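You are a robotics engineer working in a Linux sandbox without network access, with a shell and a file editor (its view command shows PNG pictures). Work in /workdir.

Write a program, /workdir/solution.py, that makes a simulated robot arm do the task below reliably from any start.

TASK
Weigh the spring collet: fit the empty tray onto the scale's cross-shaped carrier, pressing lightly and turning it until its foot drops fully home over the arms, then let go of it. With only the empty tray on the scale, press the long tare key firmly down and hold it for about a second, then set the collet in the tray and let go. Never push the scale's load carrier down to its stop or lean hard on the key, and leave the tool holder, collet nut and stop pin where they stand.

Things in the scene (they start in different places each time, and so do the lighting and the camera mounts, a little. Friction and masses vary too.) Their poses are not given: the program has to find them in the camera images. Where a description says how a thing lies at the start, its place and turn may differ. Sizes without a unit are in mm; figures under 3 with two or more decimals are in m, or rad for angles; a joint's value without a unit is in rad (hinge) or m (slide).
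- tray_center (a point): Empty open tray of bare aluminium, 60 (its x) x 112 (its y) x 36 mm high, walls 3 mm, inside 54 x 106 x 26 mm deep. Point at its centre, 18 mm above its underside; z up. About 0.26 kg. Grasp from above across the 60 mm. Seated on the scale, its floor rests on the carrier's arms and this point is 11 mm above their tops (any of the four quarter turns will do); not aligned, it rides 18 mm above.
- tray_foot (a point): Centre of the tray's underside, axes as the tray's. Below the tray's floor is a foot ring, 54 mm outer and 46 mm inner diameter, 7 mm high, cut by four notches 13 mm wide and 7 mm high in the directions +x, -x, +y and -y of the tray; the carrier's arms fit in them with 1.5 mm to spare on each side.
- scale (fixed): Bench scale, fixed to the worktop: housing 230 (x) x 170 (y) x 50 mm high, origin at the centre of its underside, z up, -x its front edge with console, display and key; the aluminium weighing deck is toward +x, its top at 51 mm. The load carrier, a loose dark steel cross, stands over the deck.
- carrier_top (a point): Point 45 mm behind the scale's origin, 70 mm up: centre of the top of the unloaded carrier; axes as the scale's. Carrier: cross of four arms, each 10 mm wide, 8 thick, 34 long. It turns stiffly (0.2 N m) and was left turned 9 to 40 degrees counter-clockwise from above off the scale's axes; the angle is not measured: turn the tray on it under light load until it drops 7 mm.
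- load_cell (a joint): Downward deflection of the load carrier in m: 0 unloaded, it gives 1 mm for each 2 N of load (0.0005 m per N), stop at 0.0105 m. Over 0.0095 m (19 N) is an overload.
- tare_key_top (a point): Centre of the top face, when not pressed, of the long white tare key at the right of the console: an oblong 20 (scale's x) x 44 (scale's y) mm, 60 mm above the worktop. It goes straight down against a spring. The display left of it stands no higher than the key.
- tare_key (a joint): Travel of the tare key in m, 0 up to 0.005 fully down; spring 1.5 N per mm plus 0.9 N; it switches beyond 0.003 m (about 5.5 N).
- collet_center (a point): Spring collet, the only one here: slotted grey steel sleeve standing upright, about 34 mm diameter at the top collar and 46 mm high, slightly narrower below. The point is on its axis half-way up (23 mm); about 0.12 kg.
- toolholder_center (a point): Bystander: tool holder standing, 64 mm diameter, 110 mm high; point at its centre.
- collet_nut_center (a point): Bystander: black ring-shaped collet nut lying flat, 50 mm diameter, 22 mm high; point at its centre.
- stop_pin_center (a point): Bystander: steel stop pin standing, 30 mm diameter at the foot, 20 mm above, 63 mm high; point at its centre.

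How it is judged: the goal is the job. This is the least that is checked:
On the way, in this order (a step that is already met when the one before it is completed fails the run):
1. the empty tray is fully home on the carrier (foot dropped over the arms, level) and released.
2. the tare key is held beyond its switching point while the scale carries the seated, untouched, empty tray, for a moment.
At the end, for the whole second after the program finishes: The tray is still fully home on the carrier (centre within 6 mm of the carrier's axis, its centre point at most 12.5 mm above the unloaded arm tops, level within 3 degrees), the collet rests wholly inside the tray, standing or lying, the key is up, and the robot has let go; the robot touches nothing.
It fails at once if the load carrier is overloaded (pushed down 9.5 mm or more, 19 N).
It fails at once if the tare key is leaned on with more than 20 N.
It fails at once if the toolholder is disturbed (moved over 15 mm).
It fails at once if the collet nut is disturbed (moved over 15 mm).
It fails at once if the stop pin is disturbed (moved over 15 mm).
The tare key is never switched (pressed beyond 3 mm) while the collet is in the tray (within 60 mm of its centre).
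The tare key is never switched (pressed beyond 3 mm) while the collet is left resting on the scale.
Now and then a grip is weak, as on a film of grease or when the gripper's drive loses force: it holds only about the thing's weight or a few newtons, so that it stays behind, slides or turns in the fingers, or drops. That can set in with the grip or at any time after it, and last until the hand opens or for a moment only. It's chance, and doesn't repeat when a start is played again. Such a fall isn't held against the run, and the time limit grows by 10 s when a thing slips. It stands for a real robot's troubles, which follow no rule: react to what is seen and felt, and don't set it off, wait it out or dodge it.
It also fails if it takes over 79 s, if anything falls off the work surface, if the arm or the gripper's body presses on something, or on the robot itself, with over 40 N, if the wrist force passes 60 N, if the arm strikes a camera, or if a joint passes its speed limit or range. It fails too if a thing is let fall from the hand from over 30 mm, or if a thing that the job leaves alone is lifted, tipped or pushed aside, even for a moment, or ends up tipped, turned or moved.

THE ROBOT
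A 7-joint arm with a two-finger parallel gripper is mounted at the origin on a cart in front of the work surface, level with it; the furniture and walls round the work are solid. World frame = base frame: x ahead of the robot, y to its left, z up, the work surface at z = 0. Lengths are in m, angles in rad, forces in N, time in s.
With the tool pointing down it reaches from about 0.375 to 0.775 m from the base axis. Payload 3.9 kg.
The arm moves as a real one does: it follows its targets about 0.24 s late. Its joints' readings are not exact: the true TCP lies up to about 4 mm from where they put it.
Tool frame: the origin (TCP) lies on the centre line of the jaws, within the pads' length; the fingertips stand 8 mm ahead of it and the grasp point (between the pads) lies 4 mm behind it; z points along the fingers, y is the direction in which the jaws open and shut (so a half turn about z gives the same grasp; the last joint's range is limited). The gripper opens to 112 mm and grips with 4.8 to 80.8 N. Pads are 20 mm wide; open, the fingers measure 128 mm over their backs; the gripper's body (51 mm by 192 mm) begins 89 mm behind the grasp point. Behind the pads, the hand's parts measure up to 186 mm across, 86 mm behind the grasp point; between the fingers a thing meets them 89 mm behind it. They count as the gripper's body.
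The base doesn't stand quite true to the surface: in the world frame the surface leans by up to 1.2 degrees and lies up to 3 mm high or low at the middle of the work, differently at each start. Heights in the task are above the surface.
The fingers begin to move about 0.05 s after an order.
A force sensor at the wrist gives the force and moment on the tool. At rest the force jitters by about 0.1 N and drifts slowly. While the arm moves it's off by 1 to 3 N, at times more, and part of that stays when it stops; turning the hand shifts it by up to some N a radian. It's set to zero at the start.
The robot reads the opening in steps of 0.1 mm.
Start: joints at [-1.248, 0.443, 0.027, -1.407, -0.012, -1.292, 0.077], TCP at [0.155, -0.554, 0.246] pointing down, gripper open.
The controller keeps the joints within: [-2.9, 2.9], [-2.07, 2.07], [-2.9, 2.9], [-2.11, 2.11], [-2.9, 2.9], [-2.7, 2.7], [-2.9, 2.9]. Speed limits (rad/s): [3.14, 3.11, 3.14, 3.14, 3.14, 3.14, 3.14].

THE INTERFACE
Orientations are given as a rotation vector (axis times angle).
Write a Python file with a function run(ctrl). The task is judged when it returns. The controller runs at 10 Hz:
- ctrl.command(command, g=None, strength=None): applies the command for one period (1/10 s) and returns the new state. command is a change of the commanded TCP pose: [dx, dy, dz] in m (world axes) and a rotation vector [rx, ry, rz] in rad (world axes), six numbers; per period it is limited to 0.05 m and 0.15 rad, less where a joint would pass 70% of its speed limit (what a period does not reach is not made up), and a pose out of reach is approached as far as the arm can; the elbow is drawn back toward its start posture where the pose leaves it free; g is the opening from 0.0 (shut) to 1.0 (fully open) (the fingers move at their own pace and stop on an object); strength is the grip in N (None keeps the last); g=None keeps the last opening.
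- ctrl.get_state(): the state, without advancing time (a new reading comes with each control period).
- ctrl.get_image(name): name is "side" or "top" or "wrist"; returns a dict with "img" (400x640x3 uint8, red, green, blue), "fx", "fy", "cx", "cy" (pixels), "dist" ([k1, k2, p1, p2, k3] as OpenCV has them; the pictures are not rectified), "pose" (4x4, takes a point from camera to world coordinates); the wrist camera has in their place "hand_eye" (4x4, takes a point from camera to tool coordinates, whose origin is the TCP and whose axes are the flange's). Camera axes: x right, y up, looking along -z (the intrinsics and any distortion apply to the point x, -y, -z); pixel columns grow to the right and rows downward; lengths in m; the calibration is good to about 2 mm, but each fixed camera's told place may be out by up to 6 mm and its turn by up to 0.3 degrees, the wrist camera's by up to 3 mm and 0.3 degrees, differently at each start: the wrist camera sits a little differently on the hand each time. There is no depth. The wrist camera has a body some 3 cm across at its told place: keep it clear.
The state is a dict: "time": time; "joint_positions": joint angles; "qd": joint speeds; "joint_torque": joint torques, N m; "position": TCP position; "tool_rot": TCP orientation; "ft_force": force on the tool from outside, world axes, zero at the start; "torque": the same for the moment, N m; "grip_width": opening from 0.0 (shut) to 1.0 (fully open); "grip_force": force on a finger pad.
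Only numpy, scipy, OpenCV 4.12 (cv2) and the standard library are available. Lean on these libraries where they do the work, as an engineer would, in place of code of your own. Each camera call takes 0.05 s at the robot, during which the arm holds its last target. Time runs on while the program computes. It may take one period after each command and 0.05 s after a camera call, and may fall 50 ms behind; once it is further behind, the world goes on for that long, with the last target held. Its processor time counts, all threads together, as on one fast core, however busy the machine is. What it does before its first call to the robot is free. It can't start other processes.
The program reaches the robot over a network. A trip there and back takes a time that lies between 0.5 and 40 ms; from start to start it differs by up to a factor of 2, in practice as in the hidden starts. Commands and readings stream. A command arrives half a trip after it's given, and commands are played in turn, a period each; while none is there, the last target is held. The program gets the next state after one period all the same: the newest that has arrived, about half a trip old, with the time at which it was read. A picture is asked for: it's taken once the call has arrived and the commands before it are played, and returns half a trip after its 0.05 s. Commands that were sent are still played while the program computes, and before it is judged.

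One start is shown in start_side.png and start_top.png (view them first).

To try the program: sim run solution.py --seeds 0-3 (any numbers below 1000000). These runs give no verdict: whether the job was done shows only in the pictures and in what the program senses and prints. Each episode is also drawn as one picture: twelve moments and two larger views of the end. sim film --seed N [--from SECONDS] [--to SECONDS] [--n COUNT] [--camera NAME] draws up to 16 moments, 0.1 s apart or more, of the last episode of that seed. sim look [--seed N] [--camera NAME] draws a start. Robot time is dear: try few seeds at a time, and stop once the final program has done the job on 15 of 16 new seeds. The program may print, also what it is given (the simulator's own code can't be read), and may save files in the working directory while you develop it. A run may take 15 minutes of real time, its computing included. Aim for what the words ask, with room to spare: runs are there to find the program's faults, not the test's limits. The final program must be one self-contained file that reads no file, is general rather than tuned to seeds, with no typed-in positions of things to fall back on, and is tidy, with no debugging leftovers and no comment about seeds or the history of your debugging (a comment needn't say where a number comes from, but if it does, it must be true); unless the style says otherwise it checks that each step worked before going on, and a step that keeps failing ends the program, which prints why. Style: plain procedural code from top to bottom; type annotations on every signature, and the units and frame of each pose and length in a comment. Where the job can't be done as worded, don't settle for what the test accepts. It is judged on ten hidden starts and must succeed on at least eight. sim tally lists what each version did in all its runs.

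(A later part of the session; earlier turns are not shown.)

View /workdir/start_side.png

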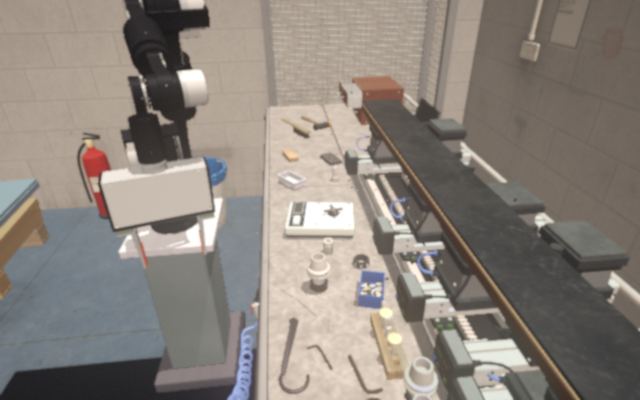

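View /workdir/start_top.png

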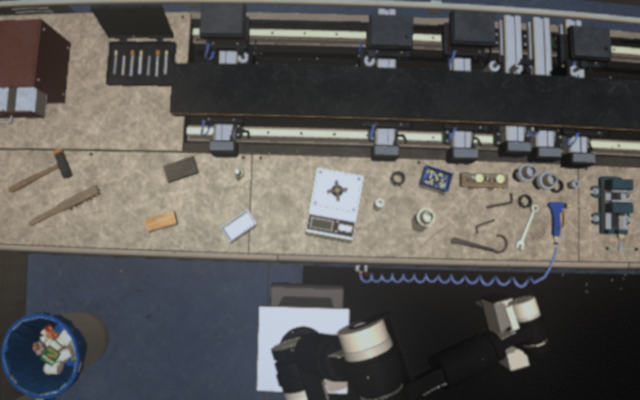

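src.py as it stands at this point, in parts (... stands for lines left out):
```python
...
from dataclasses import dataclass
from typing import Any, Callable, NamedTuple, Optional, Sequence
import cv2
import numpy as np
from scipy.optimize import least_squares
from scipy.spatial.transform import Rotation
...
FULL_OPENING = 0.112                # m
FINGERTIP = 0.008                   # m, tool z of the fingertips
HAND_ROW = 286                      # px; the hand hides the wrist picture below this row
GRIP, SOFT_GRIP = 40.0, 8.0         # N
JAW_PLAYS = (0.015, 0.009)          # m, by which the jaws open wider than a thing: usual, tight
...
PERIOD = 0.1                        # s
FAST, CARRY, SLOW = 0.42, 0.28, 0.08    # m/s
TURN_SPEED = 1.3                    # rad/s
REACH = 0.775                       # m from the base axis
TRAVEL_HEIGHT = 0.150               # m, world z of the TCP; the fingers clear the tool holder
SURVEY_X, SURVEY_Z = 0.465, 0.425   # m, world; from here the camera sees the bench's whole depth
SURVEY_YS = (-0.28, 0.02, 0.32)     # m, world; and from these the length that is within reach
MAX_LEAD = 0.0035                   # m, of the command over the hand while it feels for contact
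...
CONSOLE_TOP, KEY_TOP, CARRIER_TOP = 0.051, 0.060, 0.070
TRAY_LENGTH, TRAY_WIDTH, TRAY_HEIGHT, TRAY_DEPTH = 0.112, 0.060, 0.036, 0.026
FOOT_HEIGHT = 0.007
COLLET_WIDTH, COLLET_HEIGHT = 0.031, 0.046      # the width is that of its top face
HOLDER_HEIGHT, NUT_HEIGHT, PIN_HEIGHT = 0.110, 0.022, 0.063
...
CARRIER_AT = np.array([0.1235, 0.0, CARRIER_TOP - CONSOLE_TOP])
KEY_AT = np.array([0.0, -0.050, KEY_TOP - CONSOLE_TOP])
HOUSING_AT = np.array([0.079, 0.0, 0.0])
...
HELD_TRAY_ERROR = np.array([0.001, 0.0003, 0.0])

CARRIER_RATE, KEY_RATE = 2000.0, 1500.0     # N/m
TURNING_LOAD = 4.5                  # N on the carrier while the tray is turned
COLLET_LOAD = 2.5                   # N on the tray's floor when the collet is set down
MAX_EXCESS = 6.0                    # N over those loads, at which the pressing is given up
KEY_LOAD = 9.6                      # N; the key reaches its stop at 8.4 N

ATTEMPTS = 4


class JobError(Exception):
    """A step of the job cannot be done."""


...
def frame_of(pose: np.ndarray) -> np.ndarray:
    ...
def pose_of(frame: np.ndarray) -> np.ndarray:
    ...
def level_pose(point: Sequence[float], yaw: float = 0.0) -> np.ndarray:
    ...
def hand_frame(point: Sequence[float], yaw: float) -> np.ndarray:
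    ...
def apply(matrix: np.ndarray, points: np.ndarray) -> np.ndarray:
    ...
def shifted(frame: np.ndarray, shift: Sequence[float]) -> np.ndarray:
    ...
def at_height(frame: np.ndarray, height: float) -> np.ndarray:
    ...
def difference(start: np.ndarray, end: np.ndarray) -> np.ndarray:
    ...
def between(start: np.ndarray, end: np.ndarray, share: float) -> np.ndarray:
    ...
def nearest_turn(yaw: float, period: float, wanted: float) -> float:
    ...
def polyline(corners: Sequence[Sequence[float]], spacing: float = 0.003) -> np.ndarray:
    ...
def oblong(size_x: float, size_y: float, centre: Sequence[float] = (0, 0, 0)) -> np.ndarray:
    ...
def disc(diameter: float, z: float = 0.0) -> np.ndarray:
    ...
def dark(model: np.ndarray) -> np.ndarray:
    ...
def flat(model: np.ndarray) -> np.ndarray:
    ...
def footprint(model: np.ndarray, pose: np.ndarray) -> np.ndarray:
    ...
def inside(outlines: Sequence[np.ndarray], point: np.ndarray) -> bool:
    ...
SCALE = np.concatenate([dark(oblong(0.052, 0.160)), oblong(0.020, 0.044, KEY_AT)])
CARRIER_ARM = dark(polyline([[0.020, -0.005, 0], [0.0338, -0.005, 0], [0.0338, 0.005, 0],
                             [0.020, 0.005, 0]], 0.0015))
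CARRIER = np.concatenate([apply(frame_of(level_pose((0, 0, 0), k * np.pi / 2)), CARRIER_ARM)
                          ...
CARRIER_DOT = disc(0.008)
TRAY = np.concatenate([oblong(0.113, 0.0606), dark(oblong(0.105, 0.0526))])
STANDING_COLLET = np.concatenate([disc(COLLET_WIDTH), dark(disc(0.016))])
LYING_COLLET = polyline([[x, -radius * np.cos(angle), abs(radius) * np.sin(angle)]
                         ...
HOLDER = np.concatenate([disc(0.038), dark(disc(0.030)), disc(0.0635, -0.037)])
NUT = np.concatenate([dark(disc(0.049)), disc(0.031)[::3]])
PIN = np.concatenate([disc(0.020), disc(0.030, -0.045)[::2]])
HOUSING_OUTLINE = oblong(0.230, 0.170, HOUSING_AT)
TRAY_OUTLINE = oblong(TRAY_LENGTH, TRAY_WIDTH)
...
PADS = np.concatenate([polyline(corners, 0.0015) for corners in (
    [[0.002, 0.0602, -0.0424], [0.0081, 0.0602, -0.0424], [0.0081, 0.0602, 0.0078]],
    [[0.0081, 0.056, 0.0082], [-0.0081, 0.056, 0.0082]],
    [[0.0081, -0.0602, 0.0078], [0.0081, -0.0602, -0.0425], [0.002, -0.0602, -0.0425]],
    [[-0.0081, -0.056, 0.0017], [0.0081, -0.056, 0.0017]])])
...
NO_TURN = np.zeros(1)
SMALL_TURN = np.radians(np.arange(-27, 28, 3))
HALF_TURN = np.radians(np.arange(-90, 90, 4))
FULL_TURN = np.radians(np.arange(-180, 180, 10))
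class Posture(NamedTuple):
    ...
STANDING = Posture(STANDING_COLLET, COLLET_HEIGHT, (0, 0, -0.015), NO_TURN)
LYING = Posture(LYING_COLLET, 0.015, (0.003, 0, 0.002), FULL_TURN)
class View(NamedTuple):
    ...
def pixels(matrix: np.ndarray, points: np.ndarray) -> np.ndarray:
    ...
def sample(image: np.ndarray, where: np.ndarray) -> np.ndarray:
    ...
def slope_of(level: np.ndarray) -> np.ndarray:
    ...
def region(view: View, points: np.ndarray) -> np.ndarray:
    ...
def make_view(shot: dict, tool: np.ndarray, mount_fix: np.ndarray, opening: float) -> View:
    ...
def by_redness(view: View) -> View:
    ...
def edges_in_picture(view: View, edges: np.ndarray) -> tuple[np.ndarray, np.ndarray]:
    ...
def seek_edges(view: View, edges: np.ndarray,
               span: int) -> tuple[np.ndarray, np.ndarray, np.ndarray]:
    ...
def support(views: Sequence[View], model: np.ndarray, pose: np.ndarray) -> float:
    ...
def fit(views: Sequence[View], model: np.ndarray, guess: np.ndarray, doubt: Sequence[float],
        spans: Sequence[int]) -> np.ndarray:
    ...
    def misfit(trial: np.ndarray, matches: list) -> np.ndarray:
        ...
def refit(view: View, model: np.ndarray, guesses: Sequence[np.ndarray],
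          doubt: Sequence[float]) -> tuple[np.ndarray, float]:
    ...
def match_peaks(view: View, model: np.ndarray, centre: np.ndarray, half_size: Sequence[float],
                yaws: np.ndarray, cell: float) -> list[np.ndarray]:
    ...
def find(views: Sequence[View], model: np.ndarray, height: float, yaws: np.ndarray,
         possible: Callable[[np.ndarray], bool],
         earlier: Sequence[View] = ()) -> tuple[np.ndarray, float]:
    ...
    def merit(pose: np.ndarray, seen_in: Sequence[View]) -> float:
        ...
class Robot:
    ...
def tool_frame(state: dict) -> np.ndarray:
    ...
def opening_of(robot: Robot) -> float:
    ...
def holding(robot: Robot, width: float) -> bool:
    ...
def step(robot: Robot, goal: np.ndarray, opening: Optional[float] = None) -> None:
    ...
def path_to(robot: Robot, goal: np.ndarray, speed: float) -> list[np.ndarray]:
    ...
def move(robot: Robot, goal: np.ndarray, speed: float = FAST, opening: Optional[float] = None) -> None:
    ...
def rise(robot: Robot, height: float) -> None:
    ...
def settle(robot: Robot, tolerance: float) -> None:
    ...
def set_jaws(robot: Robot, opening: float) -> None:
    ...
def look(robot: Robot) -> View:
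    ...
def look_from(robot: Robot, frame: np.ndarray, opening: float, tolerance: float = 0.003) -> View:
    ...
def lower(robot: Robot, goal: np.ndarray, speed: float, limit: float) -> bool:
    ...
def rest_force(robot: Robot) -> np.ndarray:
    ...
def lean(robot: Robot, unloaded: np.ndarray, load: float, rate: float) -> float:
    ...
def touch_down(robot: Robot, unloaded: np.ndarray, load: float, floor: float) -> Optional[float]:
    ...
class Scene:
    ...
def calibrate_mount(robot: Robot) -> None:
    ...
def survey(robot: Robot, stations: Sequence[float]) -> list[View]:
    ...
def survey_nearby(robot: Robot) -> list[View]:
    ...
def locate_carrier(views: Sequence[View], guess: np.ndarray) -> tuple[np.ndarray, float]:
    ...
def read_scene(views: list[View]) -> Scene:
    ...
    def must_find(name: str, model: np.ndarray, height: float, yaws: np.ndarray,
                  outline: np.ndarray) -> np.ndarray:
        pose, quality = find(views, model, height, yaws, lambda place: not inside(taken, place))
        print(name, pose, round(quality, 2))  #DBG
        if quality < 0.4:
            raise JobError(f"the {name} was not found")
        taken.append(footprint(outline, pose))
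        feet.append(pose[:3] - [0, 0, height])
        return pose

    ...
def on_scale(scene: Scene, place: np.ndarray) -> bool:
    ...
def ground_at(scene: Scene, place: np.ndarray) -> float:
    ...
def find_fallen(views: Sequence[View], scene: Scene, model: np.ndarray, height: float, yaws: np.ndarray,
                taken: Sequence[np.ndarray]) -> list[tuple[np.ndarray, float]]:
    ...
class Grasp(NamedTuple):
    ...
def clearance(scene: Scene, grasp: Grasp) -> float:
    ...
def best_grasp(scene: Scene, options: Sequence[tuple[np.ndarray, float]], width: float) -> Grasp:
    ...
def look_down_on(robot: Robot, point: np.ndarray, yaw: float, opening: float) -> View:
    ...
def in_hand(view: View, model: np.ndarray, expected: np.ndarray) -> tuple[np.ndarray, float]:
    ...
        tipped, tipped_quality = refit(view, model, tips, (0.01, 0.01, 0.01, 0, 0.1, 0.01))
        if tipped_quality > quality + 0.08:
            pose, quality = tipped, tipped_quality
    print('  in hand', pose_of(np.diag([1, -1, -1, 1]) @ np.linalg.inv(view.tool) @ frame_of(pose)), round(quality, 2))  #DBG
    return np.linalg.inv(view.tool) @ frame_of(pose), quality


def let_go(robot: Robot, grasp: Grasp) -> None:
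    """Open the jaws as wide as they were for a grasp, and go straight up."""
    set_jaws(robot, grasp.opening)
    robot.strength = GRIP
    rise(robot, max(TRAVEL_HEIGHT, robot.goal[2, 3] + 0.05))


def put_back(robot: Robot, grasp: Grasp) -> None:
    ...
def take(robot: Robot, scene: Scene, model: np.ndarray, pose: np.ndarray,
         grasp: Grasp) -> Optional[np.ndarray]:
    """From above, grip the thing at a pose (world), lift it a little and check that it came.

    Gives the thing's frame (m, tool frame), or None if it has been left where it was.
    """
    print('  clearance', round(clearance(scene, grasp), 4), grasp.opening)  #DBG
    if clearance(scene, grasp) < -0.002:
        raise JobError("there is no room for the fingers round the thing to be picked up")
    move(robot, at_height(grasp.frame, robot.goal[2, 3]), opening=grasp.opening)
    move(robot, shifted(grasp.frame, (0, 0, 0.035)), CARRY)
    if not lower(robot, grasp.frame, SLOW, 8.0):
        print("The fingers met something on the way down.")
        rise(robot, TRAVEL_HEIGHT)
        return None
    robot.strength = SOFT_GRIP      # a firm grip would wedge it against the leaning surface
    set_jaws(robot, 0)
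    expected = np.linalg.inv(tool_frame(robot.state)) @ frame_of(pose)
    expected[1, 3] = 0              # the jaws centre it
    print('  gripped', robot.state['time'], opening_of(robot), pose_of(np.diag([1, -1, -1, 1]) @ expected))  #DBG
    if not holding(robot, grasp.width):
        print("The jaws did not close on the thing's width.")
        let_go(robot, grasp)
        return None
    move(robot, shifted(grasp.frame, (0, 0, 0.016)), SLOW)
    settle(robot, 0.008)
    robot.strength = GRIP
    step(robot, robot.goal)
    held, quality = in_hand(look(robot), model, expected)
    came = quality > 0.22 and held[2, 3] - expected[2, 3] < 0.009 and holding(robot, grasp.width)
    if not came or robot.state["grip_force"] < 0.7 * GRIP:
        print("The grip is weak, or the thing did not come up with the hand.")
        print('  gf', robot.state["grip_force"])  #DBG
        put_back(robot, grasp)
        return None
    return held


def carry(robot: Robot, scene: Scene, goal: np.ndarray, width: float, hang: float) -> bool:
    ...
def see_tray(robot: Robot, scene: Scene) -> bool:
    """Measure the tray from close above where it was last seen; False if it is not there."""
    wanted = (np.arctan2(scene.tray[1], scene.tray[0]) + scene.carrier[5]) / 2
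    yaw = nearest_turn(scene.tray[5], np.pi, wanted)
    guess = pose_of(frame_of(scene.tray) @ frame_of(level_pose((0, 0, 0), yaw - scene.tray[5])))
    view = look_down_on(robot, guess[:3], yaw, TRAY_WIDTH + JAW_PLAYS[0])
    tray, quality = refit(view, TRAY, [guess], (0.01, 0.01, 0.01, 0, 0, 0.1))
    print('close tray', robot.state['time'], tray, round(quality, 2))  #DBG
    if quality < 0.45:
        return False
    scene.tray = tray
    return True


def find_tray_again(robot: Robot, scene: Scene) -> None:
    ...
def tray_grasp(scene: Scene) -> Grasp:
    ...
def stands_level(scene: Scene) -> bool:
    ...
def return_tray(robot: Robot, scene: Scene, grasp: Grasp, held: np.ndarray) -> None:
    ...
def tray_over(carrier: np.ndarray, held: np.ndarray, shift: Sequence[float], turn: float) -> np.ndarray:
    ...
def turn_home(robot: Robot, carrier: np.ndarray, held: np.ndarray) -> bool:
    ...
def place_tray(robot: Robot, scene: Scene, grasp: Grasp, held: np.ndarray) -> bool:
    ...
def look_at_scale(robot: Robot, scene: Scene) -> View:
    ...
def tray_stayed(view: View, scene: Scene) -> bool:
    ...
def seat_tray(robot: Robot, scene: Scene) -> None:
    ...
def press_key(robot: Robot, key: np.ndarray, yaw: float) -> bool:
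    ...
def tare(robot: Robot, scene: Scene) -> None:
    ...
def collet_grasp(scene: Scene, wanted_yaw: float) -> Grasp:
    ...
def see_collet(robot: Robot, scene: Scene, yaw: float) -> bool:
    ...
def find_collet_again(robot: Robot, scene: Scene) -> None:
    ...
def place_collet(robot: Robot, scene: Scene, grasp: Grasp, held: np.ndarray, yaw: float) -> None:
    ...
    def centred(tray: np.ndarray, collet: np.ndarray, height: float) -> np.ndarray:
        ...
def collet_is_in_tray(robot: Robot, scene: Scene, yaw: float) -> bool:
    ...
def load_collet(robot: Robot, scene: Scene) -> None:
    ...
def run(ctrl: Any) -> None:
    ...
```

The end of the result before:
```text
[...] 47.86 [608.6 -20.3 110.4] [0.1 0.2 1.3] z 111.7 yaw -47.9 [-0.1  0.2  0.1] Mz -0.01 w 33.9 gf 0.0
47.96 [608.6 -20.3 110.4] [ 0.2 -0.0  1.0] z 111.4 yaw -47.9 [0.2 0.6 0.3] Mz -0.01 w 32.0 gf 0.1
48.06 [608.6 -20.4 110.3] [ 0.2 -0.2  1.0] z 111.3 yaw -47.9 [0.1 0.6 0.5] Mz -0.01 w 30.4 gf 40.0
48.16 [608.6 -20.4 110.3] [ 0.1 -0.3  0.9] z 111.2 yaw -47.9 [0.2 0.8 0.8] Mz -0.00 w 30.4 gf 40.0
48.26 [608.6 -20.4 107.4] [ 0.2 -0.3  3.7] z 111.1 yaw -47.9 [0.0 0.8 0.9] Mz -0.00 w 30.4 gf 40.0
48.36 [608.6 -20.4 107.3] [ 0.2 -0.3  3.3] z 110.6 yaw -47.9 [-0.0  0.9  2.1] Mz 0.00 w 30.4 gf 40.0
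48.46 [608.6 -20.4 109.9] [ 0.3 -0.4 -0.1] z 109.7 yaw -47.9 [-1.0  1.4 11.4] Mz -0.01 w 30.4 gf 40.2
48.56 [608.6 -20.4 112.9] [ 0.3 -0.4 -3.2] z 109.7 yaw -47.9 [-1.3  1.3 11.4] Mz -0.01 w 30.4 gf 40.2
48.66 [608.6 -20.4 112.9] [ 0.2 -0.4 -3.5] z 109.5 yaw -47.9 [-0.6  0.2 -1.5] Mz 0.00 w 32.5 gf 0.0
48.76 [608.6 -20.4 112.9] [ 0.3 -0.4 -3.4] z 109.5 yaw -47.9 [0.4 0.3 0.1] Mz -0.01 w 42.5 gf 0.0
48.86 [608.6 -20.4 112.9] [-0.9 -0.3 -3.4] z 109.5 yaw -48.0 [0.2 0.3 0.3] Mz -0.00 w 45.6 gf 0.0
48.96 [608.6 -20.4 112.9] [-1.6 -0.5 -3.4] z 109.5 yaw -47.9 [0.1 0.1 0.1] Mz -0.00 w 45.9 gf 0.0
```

```bash
cd /workdir && python3 - <<'E'
s=open('src.py').read()
def rep(a,b):
    global s
    assert s.count(a)==1,(s.count(a),a)
    s=s.replace(a,b)
a=s.index('def let_go(');b=s.index('def take(')
s=s[:a]+'''def withdraw(robot: Robot) -> None:
    """Go straight up, clear of the things."""
    robot.strength = GRIP
    rise(robot, max(TRAVEL_HEIGHT, robot.goal[2, 3] + 0.05))


def let_go(robot: Robot, grasp: Grasp) -> None:
    """Open the jaws as wide as they were for a grasp, and withdraw."""
    set_jaws(robot, grasp.opening)
    withdraw(robot)


def put_back(robot: Robot, grasp: Grasp) -> None:
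    """From straight above a grasp, set the thing down again where it was gripped."""
    if robot.goal[2, 3] > grasp.frame[2, 3] + 0.04:
        move(robot, shifted(grasp.frame, (0, 0, 0.04)), CARRY)
    robot.strength = SOFT_GRIP      # so that a thing that has slid or turned gives way
    if holding(robot, grasp.width):
        lower(robot, grasp.frame, SLOW / 2, 12.0)
    if holding(robot, grasp.width):
        let_go(robot, grasp)
    else:                           # jaws that have slid off would open inside the tray
        withdraw(robot)


'''+s[b:]
rep('''        print("The fingers met something on the way down.")
        rise(robot, TRAVEL_HEIGHT)''','''        print("The fingers met something on the way down.")
        withdraw(robot)''')
rep("ATTEMPTS = 4","ATTEMPTS = 6")
rep("    if quality < 0.45:\n        return False\n    scene.tray","    if quality < 0.4:\n        return False\n    scene.tray")
open('src.py','w').write(s)
E
grep -v '#DBG' src.py > /tmp/s.py; awk 'length>100{print FILENAME": "FNR": "length}' /tmp/s.py; python3 -m pyflakes /tmp/s.py; sed -n 595,1130p src.py
```

```text
/tmp/s.py: 318: 104
/tmp/s.py: 337: 102
/tmp/s.py: 412: 103
/tmp/s.py: 413: 103
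/tmp/s.py: 469: 103
/tmp/s.py: 649: 107
/tmp/s.py: 662: 104
/tmp/s.py: 690: 101
/tmp/s.py: 708: 104
/tmp/s.py: 712: 101
/tmp/s.py: 824: 108
/tmp/s.py: 855: 104
/tmp/s.py: 1013: 103
/tmp/s.py: 1021: 101
/tmp/s.py: 1036: 104

def survey(robot: Robot, stations: Sequence[float]) -> list[View]:
    """Look down on the bench from high up at each station (m, world y)."""
    rise(robot, TRAVEL_HEIGHT)
    return [look_from(robot, hand_frame((SURVEY_X, y, SURVEY_Z), 0), 0, 0.005) for y in stations]


def survey_nearby(robot: Robot) -> list[View]:
    """Two views of the stretch of bench that the hand is over."""
    return survey(robot, robot.goal[1, 3] + np.array([-0.1, 0.1]))


def locate_carrier(views: Sequence[View], guess: np.ndarray) -> tuple[np.ndarray, float]:
    """Pose (world) and support of the carrier near a guess: place by its dot, yaw by its arms."""
    coloured = [by_redness(view) for view in views]
    pose = fit(coloured, CARRIER_DOT, guess, (0.01, 0.01, 0.001, 0, 0, 0), (8, 4, 2))
    turns = [level_pose(pose[:3], guess[5] + turn) for turn in np.radians(np.arange(-44, 46, 2))]
    pose = max(turns, key=lambda turned: support(views, CARRIER, turned))
    pose = fit(views, CARRIER, pose, (0.003, 0.003, 0.003, 0, 0, 0.1), (3, 2))
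    pose = fit(coloured, CARRIER_DOT, pose, (0.01, 0.01, 0, 0, 0, 0), (3, 2))
    return pose, min(support(views, CARRIER, pose), support(coloured, CARRIER_DOT, pose))


def read_scene(views: list[View]) -> Scene:
    """Find everything on the bench in the survey's views."""
    taken, feet = [], []

    def must_find(name: str, model: np.ndarray, height: float, yaws: np.ndarray,
                  outline: np.ndarray) -> np.ndarray:
        pose, quality = find(views, model, height, yaws, lambda place: not inside(taken, place))
        print(name, pose, round(quality, 2))  #DBG
        if quality < 0.4:
            raise JobError(f"the {name} was not found")
        taken.append(footprint(outline, pose))
        feet.append(pose[:3] - [0, 0, height])
        return pose

    scale = must_find("scale", SCALE, CONSOLE_TOP, SMALL_TURN, HOUSING_OUTLINE)
    tray = must_find("tray", TRAY, TRAY_HEIGHT, HALF_TURN, TRAY_OUTLINE)
    holder = must_find("tool holder", HOLDER, HOLDER_HEIGHT, NO_TURN, disc(0.064))
    nut = must_find("collet nut", NUT, NUT_HEIGHT, NO_TURN, disc(0.050))
    pin = must_find("stop pin", PIN, PIN_HEIGHT, NO_TURN, disc(0.030))
    collet = must_find("collet", STANDING_COLLET, COLLET_HEIGHT, NO_TURN, disc(0.034))
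    carrier, _ = locate_carrier(views, level_pose(apply(frame_of(scale), CARRIER_AT),
                                                  scale[5] + np.radians(25)))
    # Each obstacle's outline, its thing's pose, and its top above that pose (m).
    solids = ((HOUSING_OUTLINE, scale, 0), (oblong(0.052, 0.160), scale, KEY_AT[2]),
              (disc(0.068), carrier, 0), (disc(0.046), holder, 0), (disc(0.064), holder, -0.037),
              (disc(0.050), nut, 0), (disc(0.020), pin, 0), (disc(0.030), pin, -0.045))
    obstacles = [(footprint(outline, pose), pose[2] + top) for outline, pose, top in solids]
    bystanders = [footprint(disc(0.070), pose) for pose in (holder, nut, pin)]
    bench = np.linalg.lstsq([[x, y, 1] for x, y, _ in feet], [z for _, _, z in feet], rcond=None)[0]
    for view in views:
        view.clear[region(view, apply(frame_of(tray), 1.1 * TRAY[:, 0]))] = 0
        view.clear[region(view, apply(frame_of(collet), 1.5 * STANDING_COLLET[:, 0]))] = 0
    return Scene(scale, carrier, tray, tray, collet, holder, STANDING, bench, obstacles, bystanders, views)


def on_scale(scene: Scene, place: np.ndarray) -> bool:
    """Whether a place (m, world x and y) is over the scale's housing."""
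    return inside([footprint(HOUSING_OUTLINE, scene.scale)], place)


def ground_at(scene: Scene, place: np.ndarray) -> float:
    """Height (m, world z) of the bench, or of the scale's deck, at a place (m, world x and y)."""
    return scene.bench @ [*place, 1] + CONSOLE_TOP * on_scale(scene, place)


def find_fallen(views: Sequence[View], scene: Scene, model: np.ndarray, height: float, yaws: np.ndarray,
                taken: Sequence[np.ndarray]) -> list[tuple[np.ndarray, float]]:
    """Where a model has newly come to be: its best pose (world) and support on bench and on scale.

    Its origin is height (m) above what it rests on, and outside the taken outlines (m, world).
    """
    level = scene.bench @ [*np.mean([view.eye[:2] for view in views], axis=0), 1] + height
    return [find(views, model, level + KEY_TOP * raised, yaws,
                 lambda place: on_scale(scene, place) == raised and not inside(taken, place),
                 scene.background) for raised in (False, True)]


# ----------------------------------------------------------------------- taking and carrying

class Grasp(NamedTuple):
    """How a thing is to be gripped."""
    frame: np.ndarray               # the tool frame (m, world)
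    width: float                    # m, of the thing between the pads
    opening: float                  # m, of the jaws on their way down


def clearance(scene: Scene, grasp: Grasp) -> float:
    """The least gap (m) between the open hand at a grasp and the obstacles; negative if none."""
    # Fingertips, backs of the fingers, body: half sizes in tool x and y, height above the TCP (m).
    parts = np.array([[0.011, grasp.opening / 2 + 0.008, -FINGERTIP],
                      [0.012, grasp.opening / 2 + 0.017, 0.025], [0.026, 0.096, 0.090]])
    gaps = []
    for outline, top in scene.obstacles:
        beyond = np.abs((outline - grasp.frame[:2, 3]) @ grasp.frame[:2, :2])[:, None] - parts[:, :2]
        sideways = -1.0 if inside([outline], grasp.frame[:2, 3]) else beyond.max(axis=2).min(axis=0)
        gaps.append(np.maximum(sideways, grasp.frame[2, 3] + parts[:, 2] - top).min())
    return min(gaps)


def best_grasp(scene: Scene, options: Sequence[tuple[np.ndarray, float]], width: float) -> Grasp:
    """The roomiest grasp of a thing of width (m).

    Each option is a tool frame (m, world) and its drawback, counted as lost clearance (m).
    """
    grasps = [(Grasp(frame, width, width + play), drawback - 0.6 * play)
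              for frame, drawback in options for play in JAW_PLAYS]
    return max(grasps, key=lambda option: min(clearance(scene, option[0]), 0.012) - option[1])[0]


def look_down_on(robot: Robot, point: np.ndarray, yaw: float, opening: float) -> View:
    """Look at a point (m, world) from above it, hand at yaw (rad) and jaws at opening (m)."""
    return look_from(robot, hand_frame((*point[:2], max(TRAVEL_HEIGHT, point[2] + 0.09)), yaw), opening)


def in_hand(view: View, model: np.ndarray, expected: np.ndarray) -> tuple[np.ndarray, float]:
    """Frame (m, tool frame) and support of the held thing, which may have slid from the expected."""
    guess = pose_of(view.tool @ expected)
    slid = guess - [0, 0, 0.012, 0, 0, 0]
    pose, quality = refit(view, model, [guess, slid], (0.003, 0.003, 0.01, 0, 0, 0.01))
    if model is TRAY:               # long enough for a tip about the jaws' axis to show
        tips = [guess + [0, 0, 0, 0, pitch, 0] for pitch in (0, -0.2, 0.2)]
        tipped, tipped_quality = refit(view, model, tips, (0.01, 0.01, 0.01, 0, 0.1, 0.01))
        if tipped_quality > quality + 0.08:
            pose, quality = tipped, tipped_quality
    print('  in hand', pose_of(np.diag([1, -1, -1, 1]) @ np.linalg.inv(view.tool) @ frame_of(pose)), round(quality, 2))  #DBG
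    return np.linalg.inv(view.tool) @ frame_of(pose), quality


def withdraw(robot: Robot) -> None:
    """Go straight up, clear of the things."""
    robot.strength = GRIP
    rise(robot, max(TRAVEL_HEIGHT, robot.goal[2, 3] + 0.05))


def let_go(robot: Robot, grasp: Grasp) -> None:
    """Open the jaws as wide as they were for a grasp, and withdraw."""
    set_jaws(robot, grasp.opening)
    withdraw(robot)


def put_back(robot: Robot, grasp: Grasp) -> None:
    """From straight above a grasp, set the thing down again where it was gripped."""
    if robot.goal[2, 3] > grasp.frame[2, 3] + 0.04:
        move(robot, shifted(grasp.frame, (0, 0, 0.04)), CARRY)
    robot.strength = SOFT_GRIP      # so that a thing that has slid or turned gives way
    if holding(robot, grasp.width):
        lower(robot, grasp.frame, SLOW / 2, 12.0)
    if holding(robot, grasp.width):
        let_go(robot, grasp)
    else:                           # jaws that have slid off would open inside the tray
        withdraw(robot)


def take(robot: Robot, scene: Scene, model: np.ndarray, pose: np.ndarray,
         grasp: Grasp) -> Optional[np.ndarray]:
    """From above, grip the thing at a pose (world), lift it a little and check that it came.

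    Gives the thing's frame (m, tool frame), or None if it has been left where it was.
    """
    print('  clearance', round(clearance(scene, grasp), 4), grasp.opening)  #DBG
    if clearance(scene, grasp) < -0.002:
        raise JobError("there is no room for the fingers round the thing to be picked up")
    move(robot, at_height(grasp.frame, robot.goal[2, 3]), opening=grasp.opening)
    move(robot, shifted(grasp.frame, (0, 0, 0.035)), CARRY)
    if not lower(robot, grasp.frame, SLOW, 8.0):
        print("The fingers met something on the way down.")
        withdraw(robot)
        return None
    robot.strength = SOFT_GRIP      # a firm grip would wedge it against the leaning surface
    set_jaws(robot, 0)
    expected = np.linalg.inv(tool_frame(robot.state)) @ frame_of(pose)
    expected[1, 3] = 0              # the jaws centre it
    print('  gripped', robot.state['time'], opening_of(robot), pose_of(np.diag([1, -1, -1, 1]) @ expected))  #DBG
    if not holding(robot, grasp.width):
        print("The jaws did not close on the thing's width.")
        let_go(robot, grasp)
        return None
    move(robot, shifted(grasp.frame, (0, 0, 0.016)), SLOW)
    settle(robot, 0.008)
    robot.strength = GRIP
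    step(robot, robot.goal)
    held, quality = in_hand(look(robot), model, expected)
    came = quality > 0.22 and held[2, 3] - expected[2, 3] < 0.009 and holding(robot, grasp.width)
    if not came or robot.state["grip_force"] < 0.7 * GRIP:
        print("The grip is weak, or the thing did not come up with the hand.")
        print('  gf', robot.state["grip_force"])  #DBG
        put_back(robot, grasp)
        return None
    return held


def carry(robot: Robot, scene: Scene, goal: np.ndarray, width: float, hang: float) -> bool:
    """Carry a thing up, across and down to a tool frame (m, world); False if it is lost.

    The thing is width (m) wide and hangs hang (m) below the TCP. It goes across no higher than it
    must, but above the tool holder if that stands near the way.
    """
    height = max(goal[2, 3], robot.goal[2, 3])
    way = np.linspace(robot.goal[:2, 3], goal[:2, 3], 50)
    if np.linalg.norm(way - scene.holder[:2], axis=1).min() < 0.060 + width:
        height = max(height, scene.holder[2] + hang + 0.020)
    for corner in (at_height(robot.goal, height), at_height(goal, height), goal):
        if not np.allclose(corner, robot.goal):
            for frame in path_to(robot, corner, CARRY):
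                step(robot, frame)
                if not holding(robot, width):
                    return False
    return True


# --------------------------------------------------------------------------------- the tray

def see_tray(robot: Robot, scene: Scene) -> bool:
    """Measure the tray from close above where it was last seen; False if it is not there."""
    wanted = (np.arctan2(scene.tray[1], scene.tray[0]) + scene.carrier[5]) / 2
    yaw = nearest_turn(scene.tray[5], np.pi, wanted)
    guess = pose_of(frame_of(scene.tray) @ frame_of(level_pose((0, 0, 0), yaw - scene.tray[5])))
    view = look_down_on(robot, guess[:3], yaw, TRAY_WIDTH + JAW_PLAYS[0])
    tray, quality = refit(view, TRAY, [guess], (0.01, 0.01, 0.01, 0, 0, 0.1))
    print('close tray', robot.state['time'], tray, round(quality, 2))  #DBG
    if quality < 0.4:
        return False
    scene.tray = tray
    return True


def find_tray_again(robot: Robot, scene: Scene) -> None:
    """Find the fallen tray, on the bench or the scale; it may lie a little tipped."""
    views = survey_nearby(robot)
    found = find_fallen(views, scene, TRAY, TRAY_HEIGHT, HALF_TURN, scene.bystanders)
    for level, _ in found[:]:
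        tipped = fit(views, TRAY, level, (0.01, 0.01, 0.01, 0.2, 0.2, 0.1), (6, 5, 4, 3, 2))
        found.append((tipped, support(views, TRAY, tipped) - support(scene.background, TRAY, tipped) - 0.1))
    print('  tray again', [(p, round(q, 2)) for p, q in found])  #DBG
    scene.tray, quality = max(found, key=lambda candidate: candidate[1])
    if quality < 0.35 or np.hypot(*scene.tray[3:5]) > 0.35:
        raise JobError("the fallen tray was not found standing on its foot")


def tray_grasp(scene: Scene) -> Grasp:
    """Grasp across the tray's width: deep and central if there is room for that."""
    options = [(frame_of(scene.tray) @ hand_frame((along, 0, FINGERTIP - depth), 0),
                0.2 * (abs(along) - depth))
               for along in (0, -0.006, 0.006, -0.012, 0.012) for depth in (0.022, 0.016)]
    return best_grasp(scene, options, TRAY_WIDTH)


def stands_level(scene: Scene) -> bool:
    """Whether the tray was last seen on a flat support: the bench, or squarely on the carrier."""
    off_carrier = scene.tray[:3] - scene.carrier[:3] - [0, 0, TRAY_HEIGHT - FOOT_HEIGHT / 2]
    return np.hypot(*scene.tray[3:5]) < 0.01 and (np.linalg.norm(off_carrier) < 0.007
                                                  or not on_scale(scene, scene.tray[:2]))


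def return_tray(robot: Robot, scene: Scene, grasp: Grasp, held: np.ndarray) -> None:
    """Stand the tray, whose frame is held (m, tool frame), at its first place, for a new grip."""
    yaw = nearest_turn(scene.tray_at_start[5], np.pi, pose_of(robot.goal)[5])
    scene.tray = level_pose(scene.tray_at_start[:3], yaw)
    down = frame_of(scene.tray) @ np.linalg.inv(held)
    hang = held[2, 3] + TRAY_HEIGHT
    if carry(robot, scene, at_height(down, scene.carrier[2] + 0.025 + hang), TRAY_WIDTH, hang):
        put_back(robot, grasp._replace(frame=down))


def tray_over(carrier: np.ndarray, held: np.ndarray, shift: Sequence[float], turn: float) -> np.ndarray:
    """Tool frame (m, world) that holds the tray level over the carrier's pose (world).

    The tray's foot is then shift (m, carrier's axes) from the carrier's top, and turned by turn
    (rad) against its arms. held is the tray's frame (m, tool frame).
    """
    rim = level_pose(HELD_TRAY_ERROR + shift + (0, 0, TRAY_HEIGHT), turn)
    return frame_of(carrier) @ frame_of(rim) @ np.linalg.inv(held)


def turn_home(robot: Robot, carrier: np.ndarray, held: np.ndarray) -> bool:
    """Press the tray lightly on the carrier and turn it; True if it is felt to drop fully home.

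    carrier is the carrier's pose (world) and held the tray's frame (m, tool frame).
    """
    # One mark per period: shift along the carrier's x and y (m), and turn (rad). The tray is turned
    # onto the arms' seen angle; if it does not drop there, it is eased round in a widening spiral.
    marks = [(0, 0, turn) for turn in np.r_[np.linspace(-0.19, 0, 12), 0, 0]]
    marks += [(radius * np.cos(angle), radius * np.sin(angle), 0.02 * np.sin(0.7 * angle))
              for radius, angle in np.linspace((0.001, 0), (0.003, 5 * np.pi), 45)]
    hanging_free = robot.state["ft_force"]
    move(robot, tray_over(carrier, held, (0, 0, 0.011), marks[0][2]), CARRY)
    settle(robot, 0.0015)
    unloaded = rest_force(robot)
    print('  hover', unloaded - hanging_free)  #DBG
    if unloaded[2] - hanging_free[2] > 2.0 or not holding(robot, TRAY_WIDTH):
        print("The tray has slipped down onto the scale.")
        return False
    riding = touching = touch_down(robot, unloaded, TURNING_LOAD, robot.goal[2, 3] - 0.020)
    print('  riding', robot.state['time'], riding, tray_over(carrier, held, (0, 0, 0), 0)[2, 3])  #DBG
    for x, y, turn in marks:
        if touching is None:
            break
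        step(robot, at_height(tray_over(carrier, held, (x, y, 0), turn),
                              touching - TURNING_LOAD / CARRIER_RATE))
        felt = robot.state["ft_force"] - unloaded
        if np.hypot(*felt[:2]) > 15 or felt[2] > TURNING_LOAD + MAX_EXCESS:
            break
        if felt[2] < 0.25 * TURNING_LOAD:
            touching = touch_down(robot, unloaded, TURNING_LOAD, riding - FOOT_HEIGHT - 0.006)
            print('  drop', robot.state['time'], round(x * 1000, 1), round(y * 1000, 1), round(np.degrees(turn), 1), touching and riding - touching)  #DBG
            if touching is not None and riding - touching > FOOT_HEIGHT - 0.0012:
                return True
    return False


def place_tray(robot: Robot, scene: Scene, grasp: Grasp, held: np.ndarray) -> bool:
    """Bring the tray, whose frame is held (m, tool frame), home and let go; False if it is not.

    The hand stops short of the carrier first, to see the carrier and the tray in one picture.
    """
    beside = tray_over(scene.carrier, held, (-0.090, 0, 0.018), 0)
    if not carry(robot, scene, beside, TRAY_WIDTH, held[2, 3] + TRAY_HEIGHT):
        return False
    settle(robot, 0.0012)
    view = look(robot)
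    now_held, held_quality = in_hand(view, TRAY, held)
    carrier, quality = locate_carrier([view], scene.carrier)
    print('  carrier', robot.state['time'], carrier, round(quality, 2), carrier - scene.carrier)  #DBG
    if not holding(robot, TRAY_WIDTH):
        return False
    if held_quality < 0.3 or abs(now_held[0, 2]) > 0.06 or quality < 0.4:
        print("The tray has tipped or slid far in the fingers, or the carrier is not to be seen.")
        return_tray(robot, scene, grasp, held)
        return False
    scene.carrier = carrier
    home = turn_home(robot, carrier, now_held)
    if holding(robot, TRAY_WIDTH):
        let_go(robot, grasp)
        scene.tray = carrier + [0, 0, TRAY_HEIGHT - FOOT_HEIGHT * home, 0, 0, 0]
    return home


def look_at_scale(robot: Robot, scene: Scene) -> View:
    """Look at the tray on the carrier and the console together, and refine the scale's pose."""
    above = apply(frame_of(scene.scale), np.array([0.040, 0, 0.175]))
    view = look_from(robot, hand_frame(above, scene.scale[5]), 0)
    scene.scale = fit([view], SCALE, scene.scale, (0.01, 0.01, 0.005, 0, 0, 0.05), (6, 3, 2))
    return view


def tray_stayed(view: View, scene: Scene) -> bool:
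    """Whether a view shows the released tray still centred on the carrier and in line with it."""
    tray, quality = refit(view, TRAY, [scene.tray], (0.01, 0.01, 0.001, 0, 0, 0.1))
    error = tray - scene.tray
    print('  home?', error, round(quality, 2))  #DBG
    return quality > 0.3 and np.hypot(*error[:2]) < 0.005 and abs(error[5]) < 0.1


def seat_tray(robot: Robot, scene: Scene) -> None:
    """Step 1: the empty tray fully home on the carrier, and released."""
    for _ in range(ATTEMPTS):
        if not see_tray(robot, scene):
            print("The tray is not where it was last seen.")
            find_tray_again(robot, scene)
            continue
        grasp = tray_grasp(scene)
        held = take(robot, scene, TRAY, scene.tray, grasp)
        if held is None:
            continue
        if not stands_level(scene):
            print("The tray may hang askew in the fingers.")
            return_tray(robot, scene, grasp, held)
        elif place_tray(robot, scene, grasp, held):
            view = look_at_scale(robot, scene)
            if tray_stayed(view, scene):
                scene.background.append(view)
                scene.obstacles.append((footprint(TRAY_OUTLINE, scene.tray), scene.tray[2]))
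                return
            print("The tray did not stay centred on the carrier.")
            continue
        print("The tray is not home.")
        if opening_of(robot) < TRAY_WIDTH:
            print("It fell from the fingers.")
            find_tray_again(robot, scene)
    raise JobError("the tray could not be brought home on the carrier")


# ---------------------------------------------------------------------------------- the key

def press_key(robot: Robot, key: np.ndarray, yaw: float) -> bool:
    """Hold the key, its top at a point (m, world), down with the shut fingers at yaw (rad).

    True if both its force and its travel showed it well past its switching point for long enough.
    The arm's lag makes the hold last about half a second longer than is counted here.
    """
    hover = hand_frame(key + [0, 0, FINGERTIP + 0.007], yaw)
    move(robot, shifted(hover, (0, 0, 0.06)), opening=0)
    move(robot, hover, 2 * SLOW)
    settle(robot, 0.001)
    unloaded = rest_force(robot)
    touched, periods_down = None, 0
    for _ in range(60):
        height = robot.state["position"][2]
        felt = lean(robot, unloaded, KEY_LOAD, 1.25 * KEY_RATE)     # short, to meet the stop slowly
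        if touched is None and felt > 1.2:
            touched = height + (felt - 0.9) / KEY_RATE
        periods_down = periods_down + 1 if felt > 6.8 and touched - height > 0.0036 else 0
        if periods_down >= 8 or felt > 13 or height < hover[2, 3] - 0.019:
            break
    print('  key', robot.state['time'], touched, touched and touched - height, felt, periods_down, key[2] + FINGERTIP)  #DBG
    step(robot, hover)
    rise(robot, TRAVEL_HEIGHT)
    return periods_down >= 5


def tare(robot: Robot, scene: Scene) -> None:
    """Step 2: the tare key held down with only the empty tray on the scale."""
    for _ in range(ATTEMPTS):
        if press_key(robot, apply(frame_of(scene.scale), KEY_AT), scene.scale[5]):
            return
        print("The key was not felt to stay down.")
        look_at_scale(robot, scene)
    raise JobError("the tare key could not be held down")


# ------------------------------------------------------------------------------- the collet

def collet_grasp(scene: Scene, wanted_yaw: float) -> Grasp:
    """Grasp across the collet's axis, with the hand near wanted_yaw (rad) if there is room."""
    point = apply(frame_of(scene.collet), np.array(scene.posture.grip_at))
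    yaws = np.radians(np.arange(-90, 91, 10))
    if scene.posture is LYING:
        yaws = [nearest_turn(scene.collet[5], np.pi, np.arctan2(point[1], point[0]) / 2)]
    return best_grasp(scene, [(hand_frame(point, yaw), 0.002 * abs(yaw - wanted_yaw)) for yaw in yaws],
                      COLLET_WIDTH)


def see_collet(robot: Robot, scene: Scene, yaw: float) -> bool:
    """Measure the collet from close above, hand at yaw (rad); False if it is not there."""
    view = look_down_on(robot, scene.collet[:3], yaw, COLLET_WIDTH + JAW_PLAYS[0])
    model, lying = scene.posture.model, scene.posture is LYING
    peaks = match_peaks(view, flat(model), scene.collet[:3], (0.015, 0.015), scene.collet[5:], 0.001)
    collet, quality = refit(view, model, [peaks[0], scene.collet],
                            (0.01, 0.01, 0.001 if lying else 0.004, 0, 0, 0.1 * lying))
    print('close collet', robot.state['time'], collet, round(quality, 2), collet - scene.collet)  #DBG
    if quality < 0.35:
        return False
    scene.collet = collet if lying else level_pose(collet[:3], yaw)
    return True


def find_collet_again(robot: Robot, scene: Scene) -> None:
    """Find the fallen collet, standing or lying, on the bench or the scale."""
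    views = survey_nearby(robot)
    taken = scene.bystanders + [footprint(TRAY_OUTLINE, scene.tray)]
    found = []
    for posture in (STANDING, LYING):
        candidates = find_fallen(views, scene, flat(posture.model), posture.height, posture.yaws, taken)
        found += [(pose, quality, posture) for pose, quality in candidates]
    print('  collet again', [(p, round(q, 2)) for p, q, _ in found])  #DBG
    scene.collet, quality, scene.posture = max(found, key=lambda candidate: candidate[1])
    if quality < 0.35:
        raise JobError("the fallen collet was not found")
    scene.collet[2] = ground_at(scene, scene.collet[:2]) + scene.posture.height


def place_collet(robot: Robot, scene: Scene, grasp: Grasp, held: np.ndarray, yaw: float) -> None:
    """Set the collet, whose frame is held (m, tool frame), down in the tray with the hand at yaw.

    It ends early, with the jaws shut, if the collet is lost on the way.
    """
    def centred(tray: np.ndarray, collet: np.ndarray, height: float) -> np.ndarray:
        return hand_frame((*tray[:2], height), yaw) @ shifted(np.eye(4), (-collet[0, 3], 0, 0))

    floor = scene.tray[2] - TRAY_DEPTH
    hang = held[2, 3] + scene.posture.height
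    above = centred(scene.tray, held, scene.tray[2] + 0.020 + hang)
    if not carry(robot, scene, above, COLLET_WIDTH, hang):
        return
    settle(robot, 0.004)
    view = look(robot)
    tray, _ = refit(view, TRAY, [scene.tray], (0.003, 0.003, 0.001, 0, 0, 0.05))
    now_held, quality = in_hand(view, scene.posture.model, held)
    if not holding(robot, COLLET_WIDTH):
        return
    if quality > 0.22:
        held, hang = now_held, max(hang, now_held[2, 3] + scene.posture.height)
    else:
        hang += 0.015               # it may have slid to the fingertips
    if scene.posture is LYING:      # it only just fits across the tray, so it is felt in
        hang += TRAY_DEPTH
    move(robot, centred(tray, held, floor + hang + 0.007), SLOW)
    settle(robot, 0.002)
    touched = touch_down(robot, rest_force(robot), COLLET_LOAD, floor + FINGERTIP + 0.002)
    print('  collet down', robot.state['time'], touched, floor + hang)  #DBG
    if touched is None:
        print("The collet was not felt to meet the tray's floor.")
    let_go(robot, grasp)


def collet_is_in_tray(robot: Robot, scene: Scene, yaw: float) -> bool:
    """Look into the tray, hand at yaw (rad): does the collet stand or lie in it?"""
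    rise(robot, TRAVEL_HEIGHT)
    view = look_from(robot, hand_frame(scene.tray[:3] + [0, 0, 0.11], yaw), FULL_OPENING)
    guess = level_pose(scene.tray[:3] + [0, 0, COLLET_HEIGHT - TRAY_DEPTH])
    standing, quality = refit(view, STANDING_COLLET, [guess], (0.01, 0.01, 0.002, 0, 0, 0))
    # However it lies, its slots show as thin dark lines, of which the empty tray has none.
    within = region(view, apply(frame_of(scene.tray), oblong(0.096, 0.044, (0, 0, -0.010))[:, 0]))
    slots = view.level < 0.8 * cv2.morphologyEx(view.level, cv2.MORPH_CLOSE, np.ones((5, 5)))
    print('  in tray?', robot.state['time'], standing - guess, round(quality, 2), slots[within].mean())  #DBG
    return quality > 0.45 and np.linalg.norm(standing - guess) < 0.01 or slots[within].mean() > 0.02


def load_collet(robot: Robot, scene: Scene) -> None:
    """Step 3: the collet in the tray, and released."""
    yaw = nearest_turn(scene.tray[5] + np.pi / 2, np.pi, 0)     # jaws along the tray's length
    for _ in range(ATTEMPTS):
        if not see_collet(robot, scene, pose_of(collet_grasp(scene, yaw / 2).frame)[5]):
            print("The collet is not where it was last seen.")
            find_collet_again(robot, scene)
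            continue
        grasp = collet_grasp(scene, pose_of(robot.goal)[5])
        held = take(robot, scene, scene.posture.model, scene.collet, grasp)
        if held is None:
            continue
        place_collet(robot, scene, grasp, held, yaw)
        near_tray = np.linalg.norm(robot.goal[:2, 3] - scene.tray[:2]) < 0.12
        if near_tray and collet_is_in_tray(robot, scene, yaw):
            return
        print("The collet is not in the tray.")
        find_collet_again(robot, scene)
    raise JobError("the collet could not be set in the tray")


# ---------------------------------------------------------------------------------- the job

def run(ctrl: Any) -> None:
    """Do the job; if a step keeps failing, say why and stop."""
```

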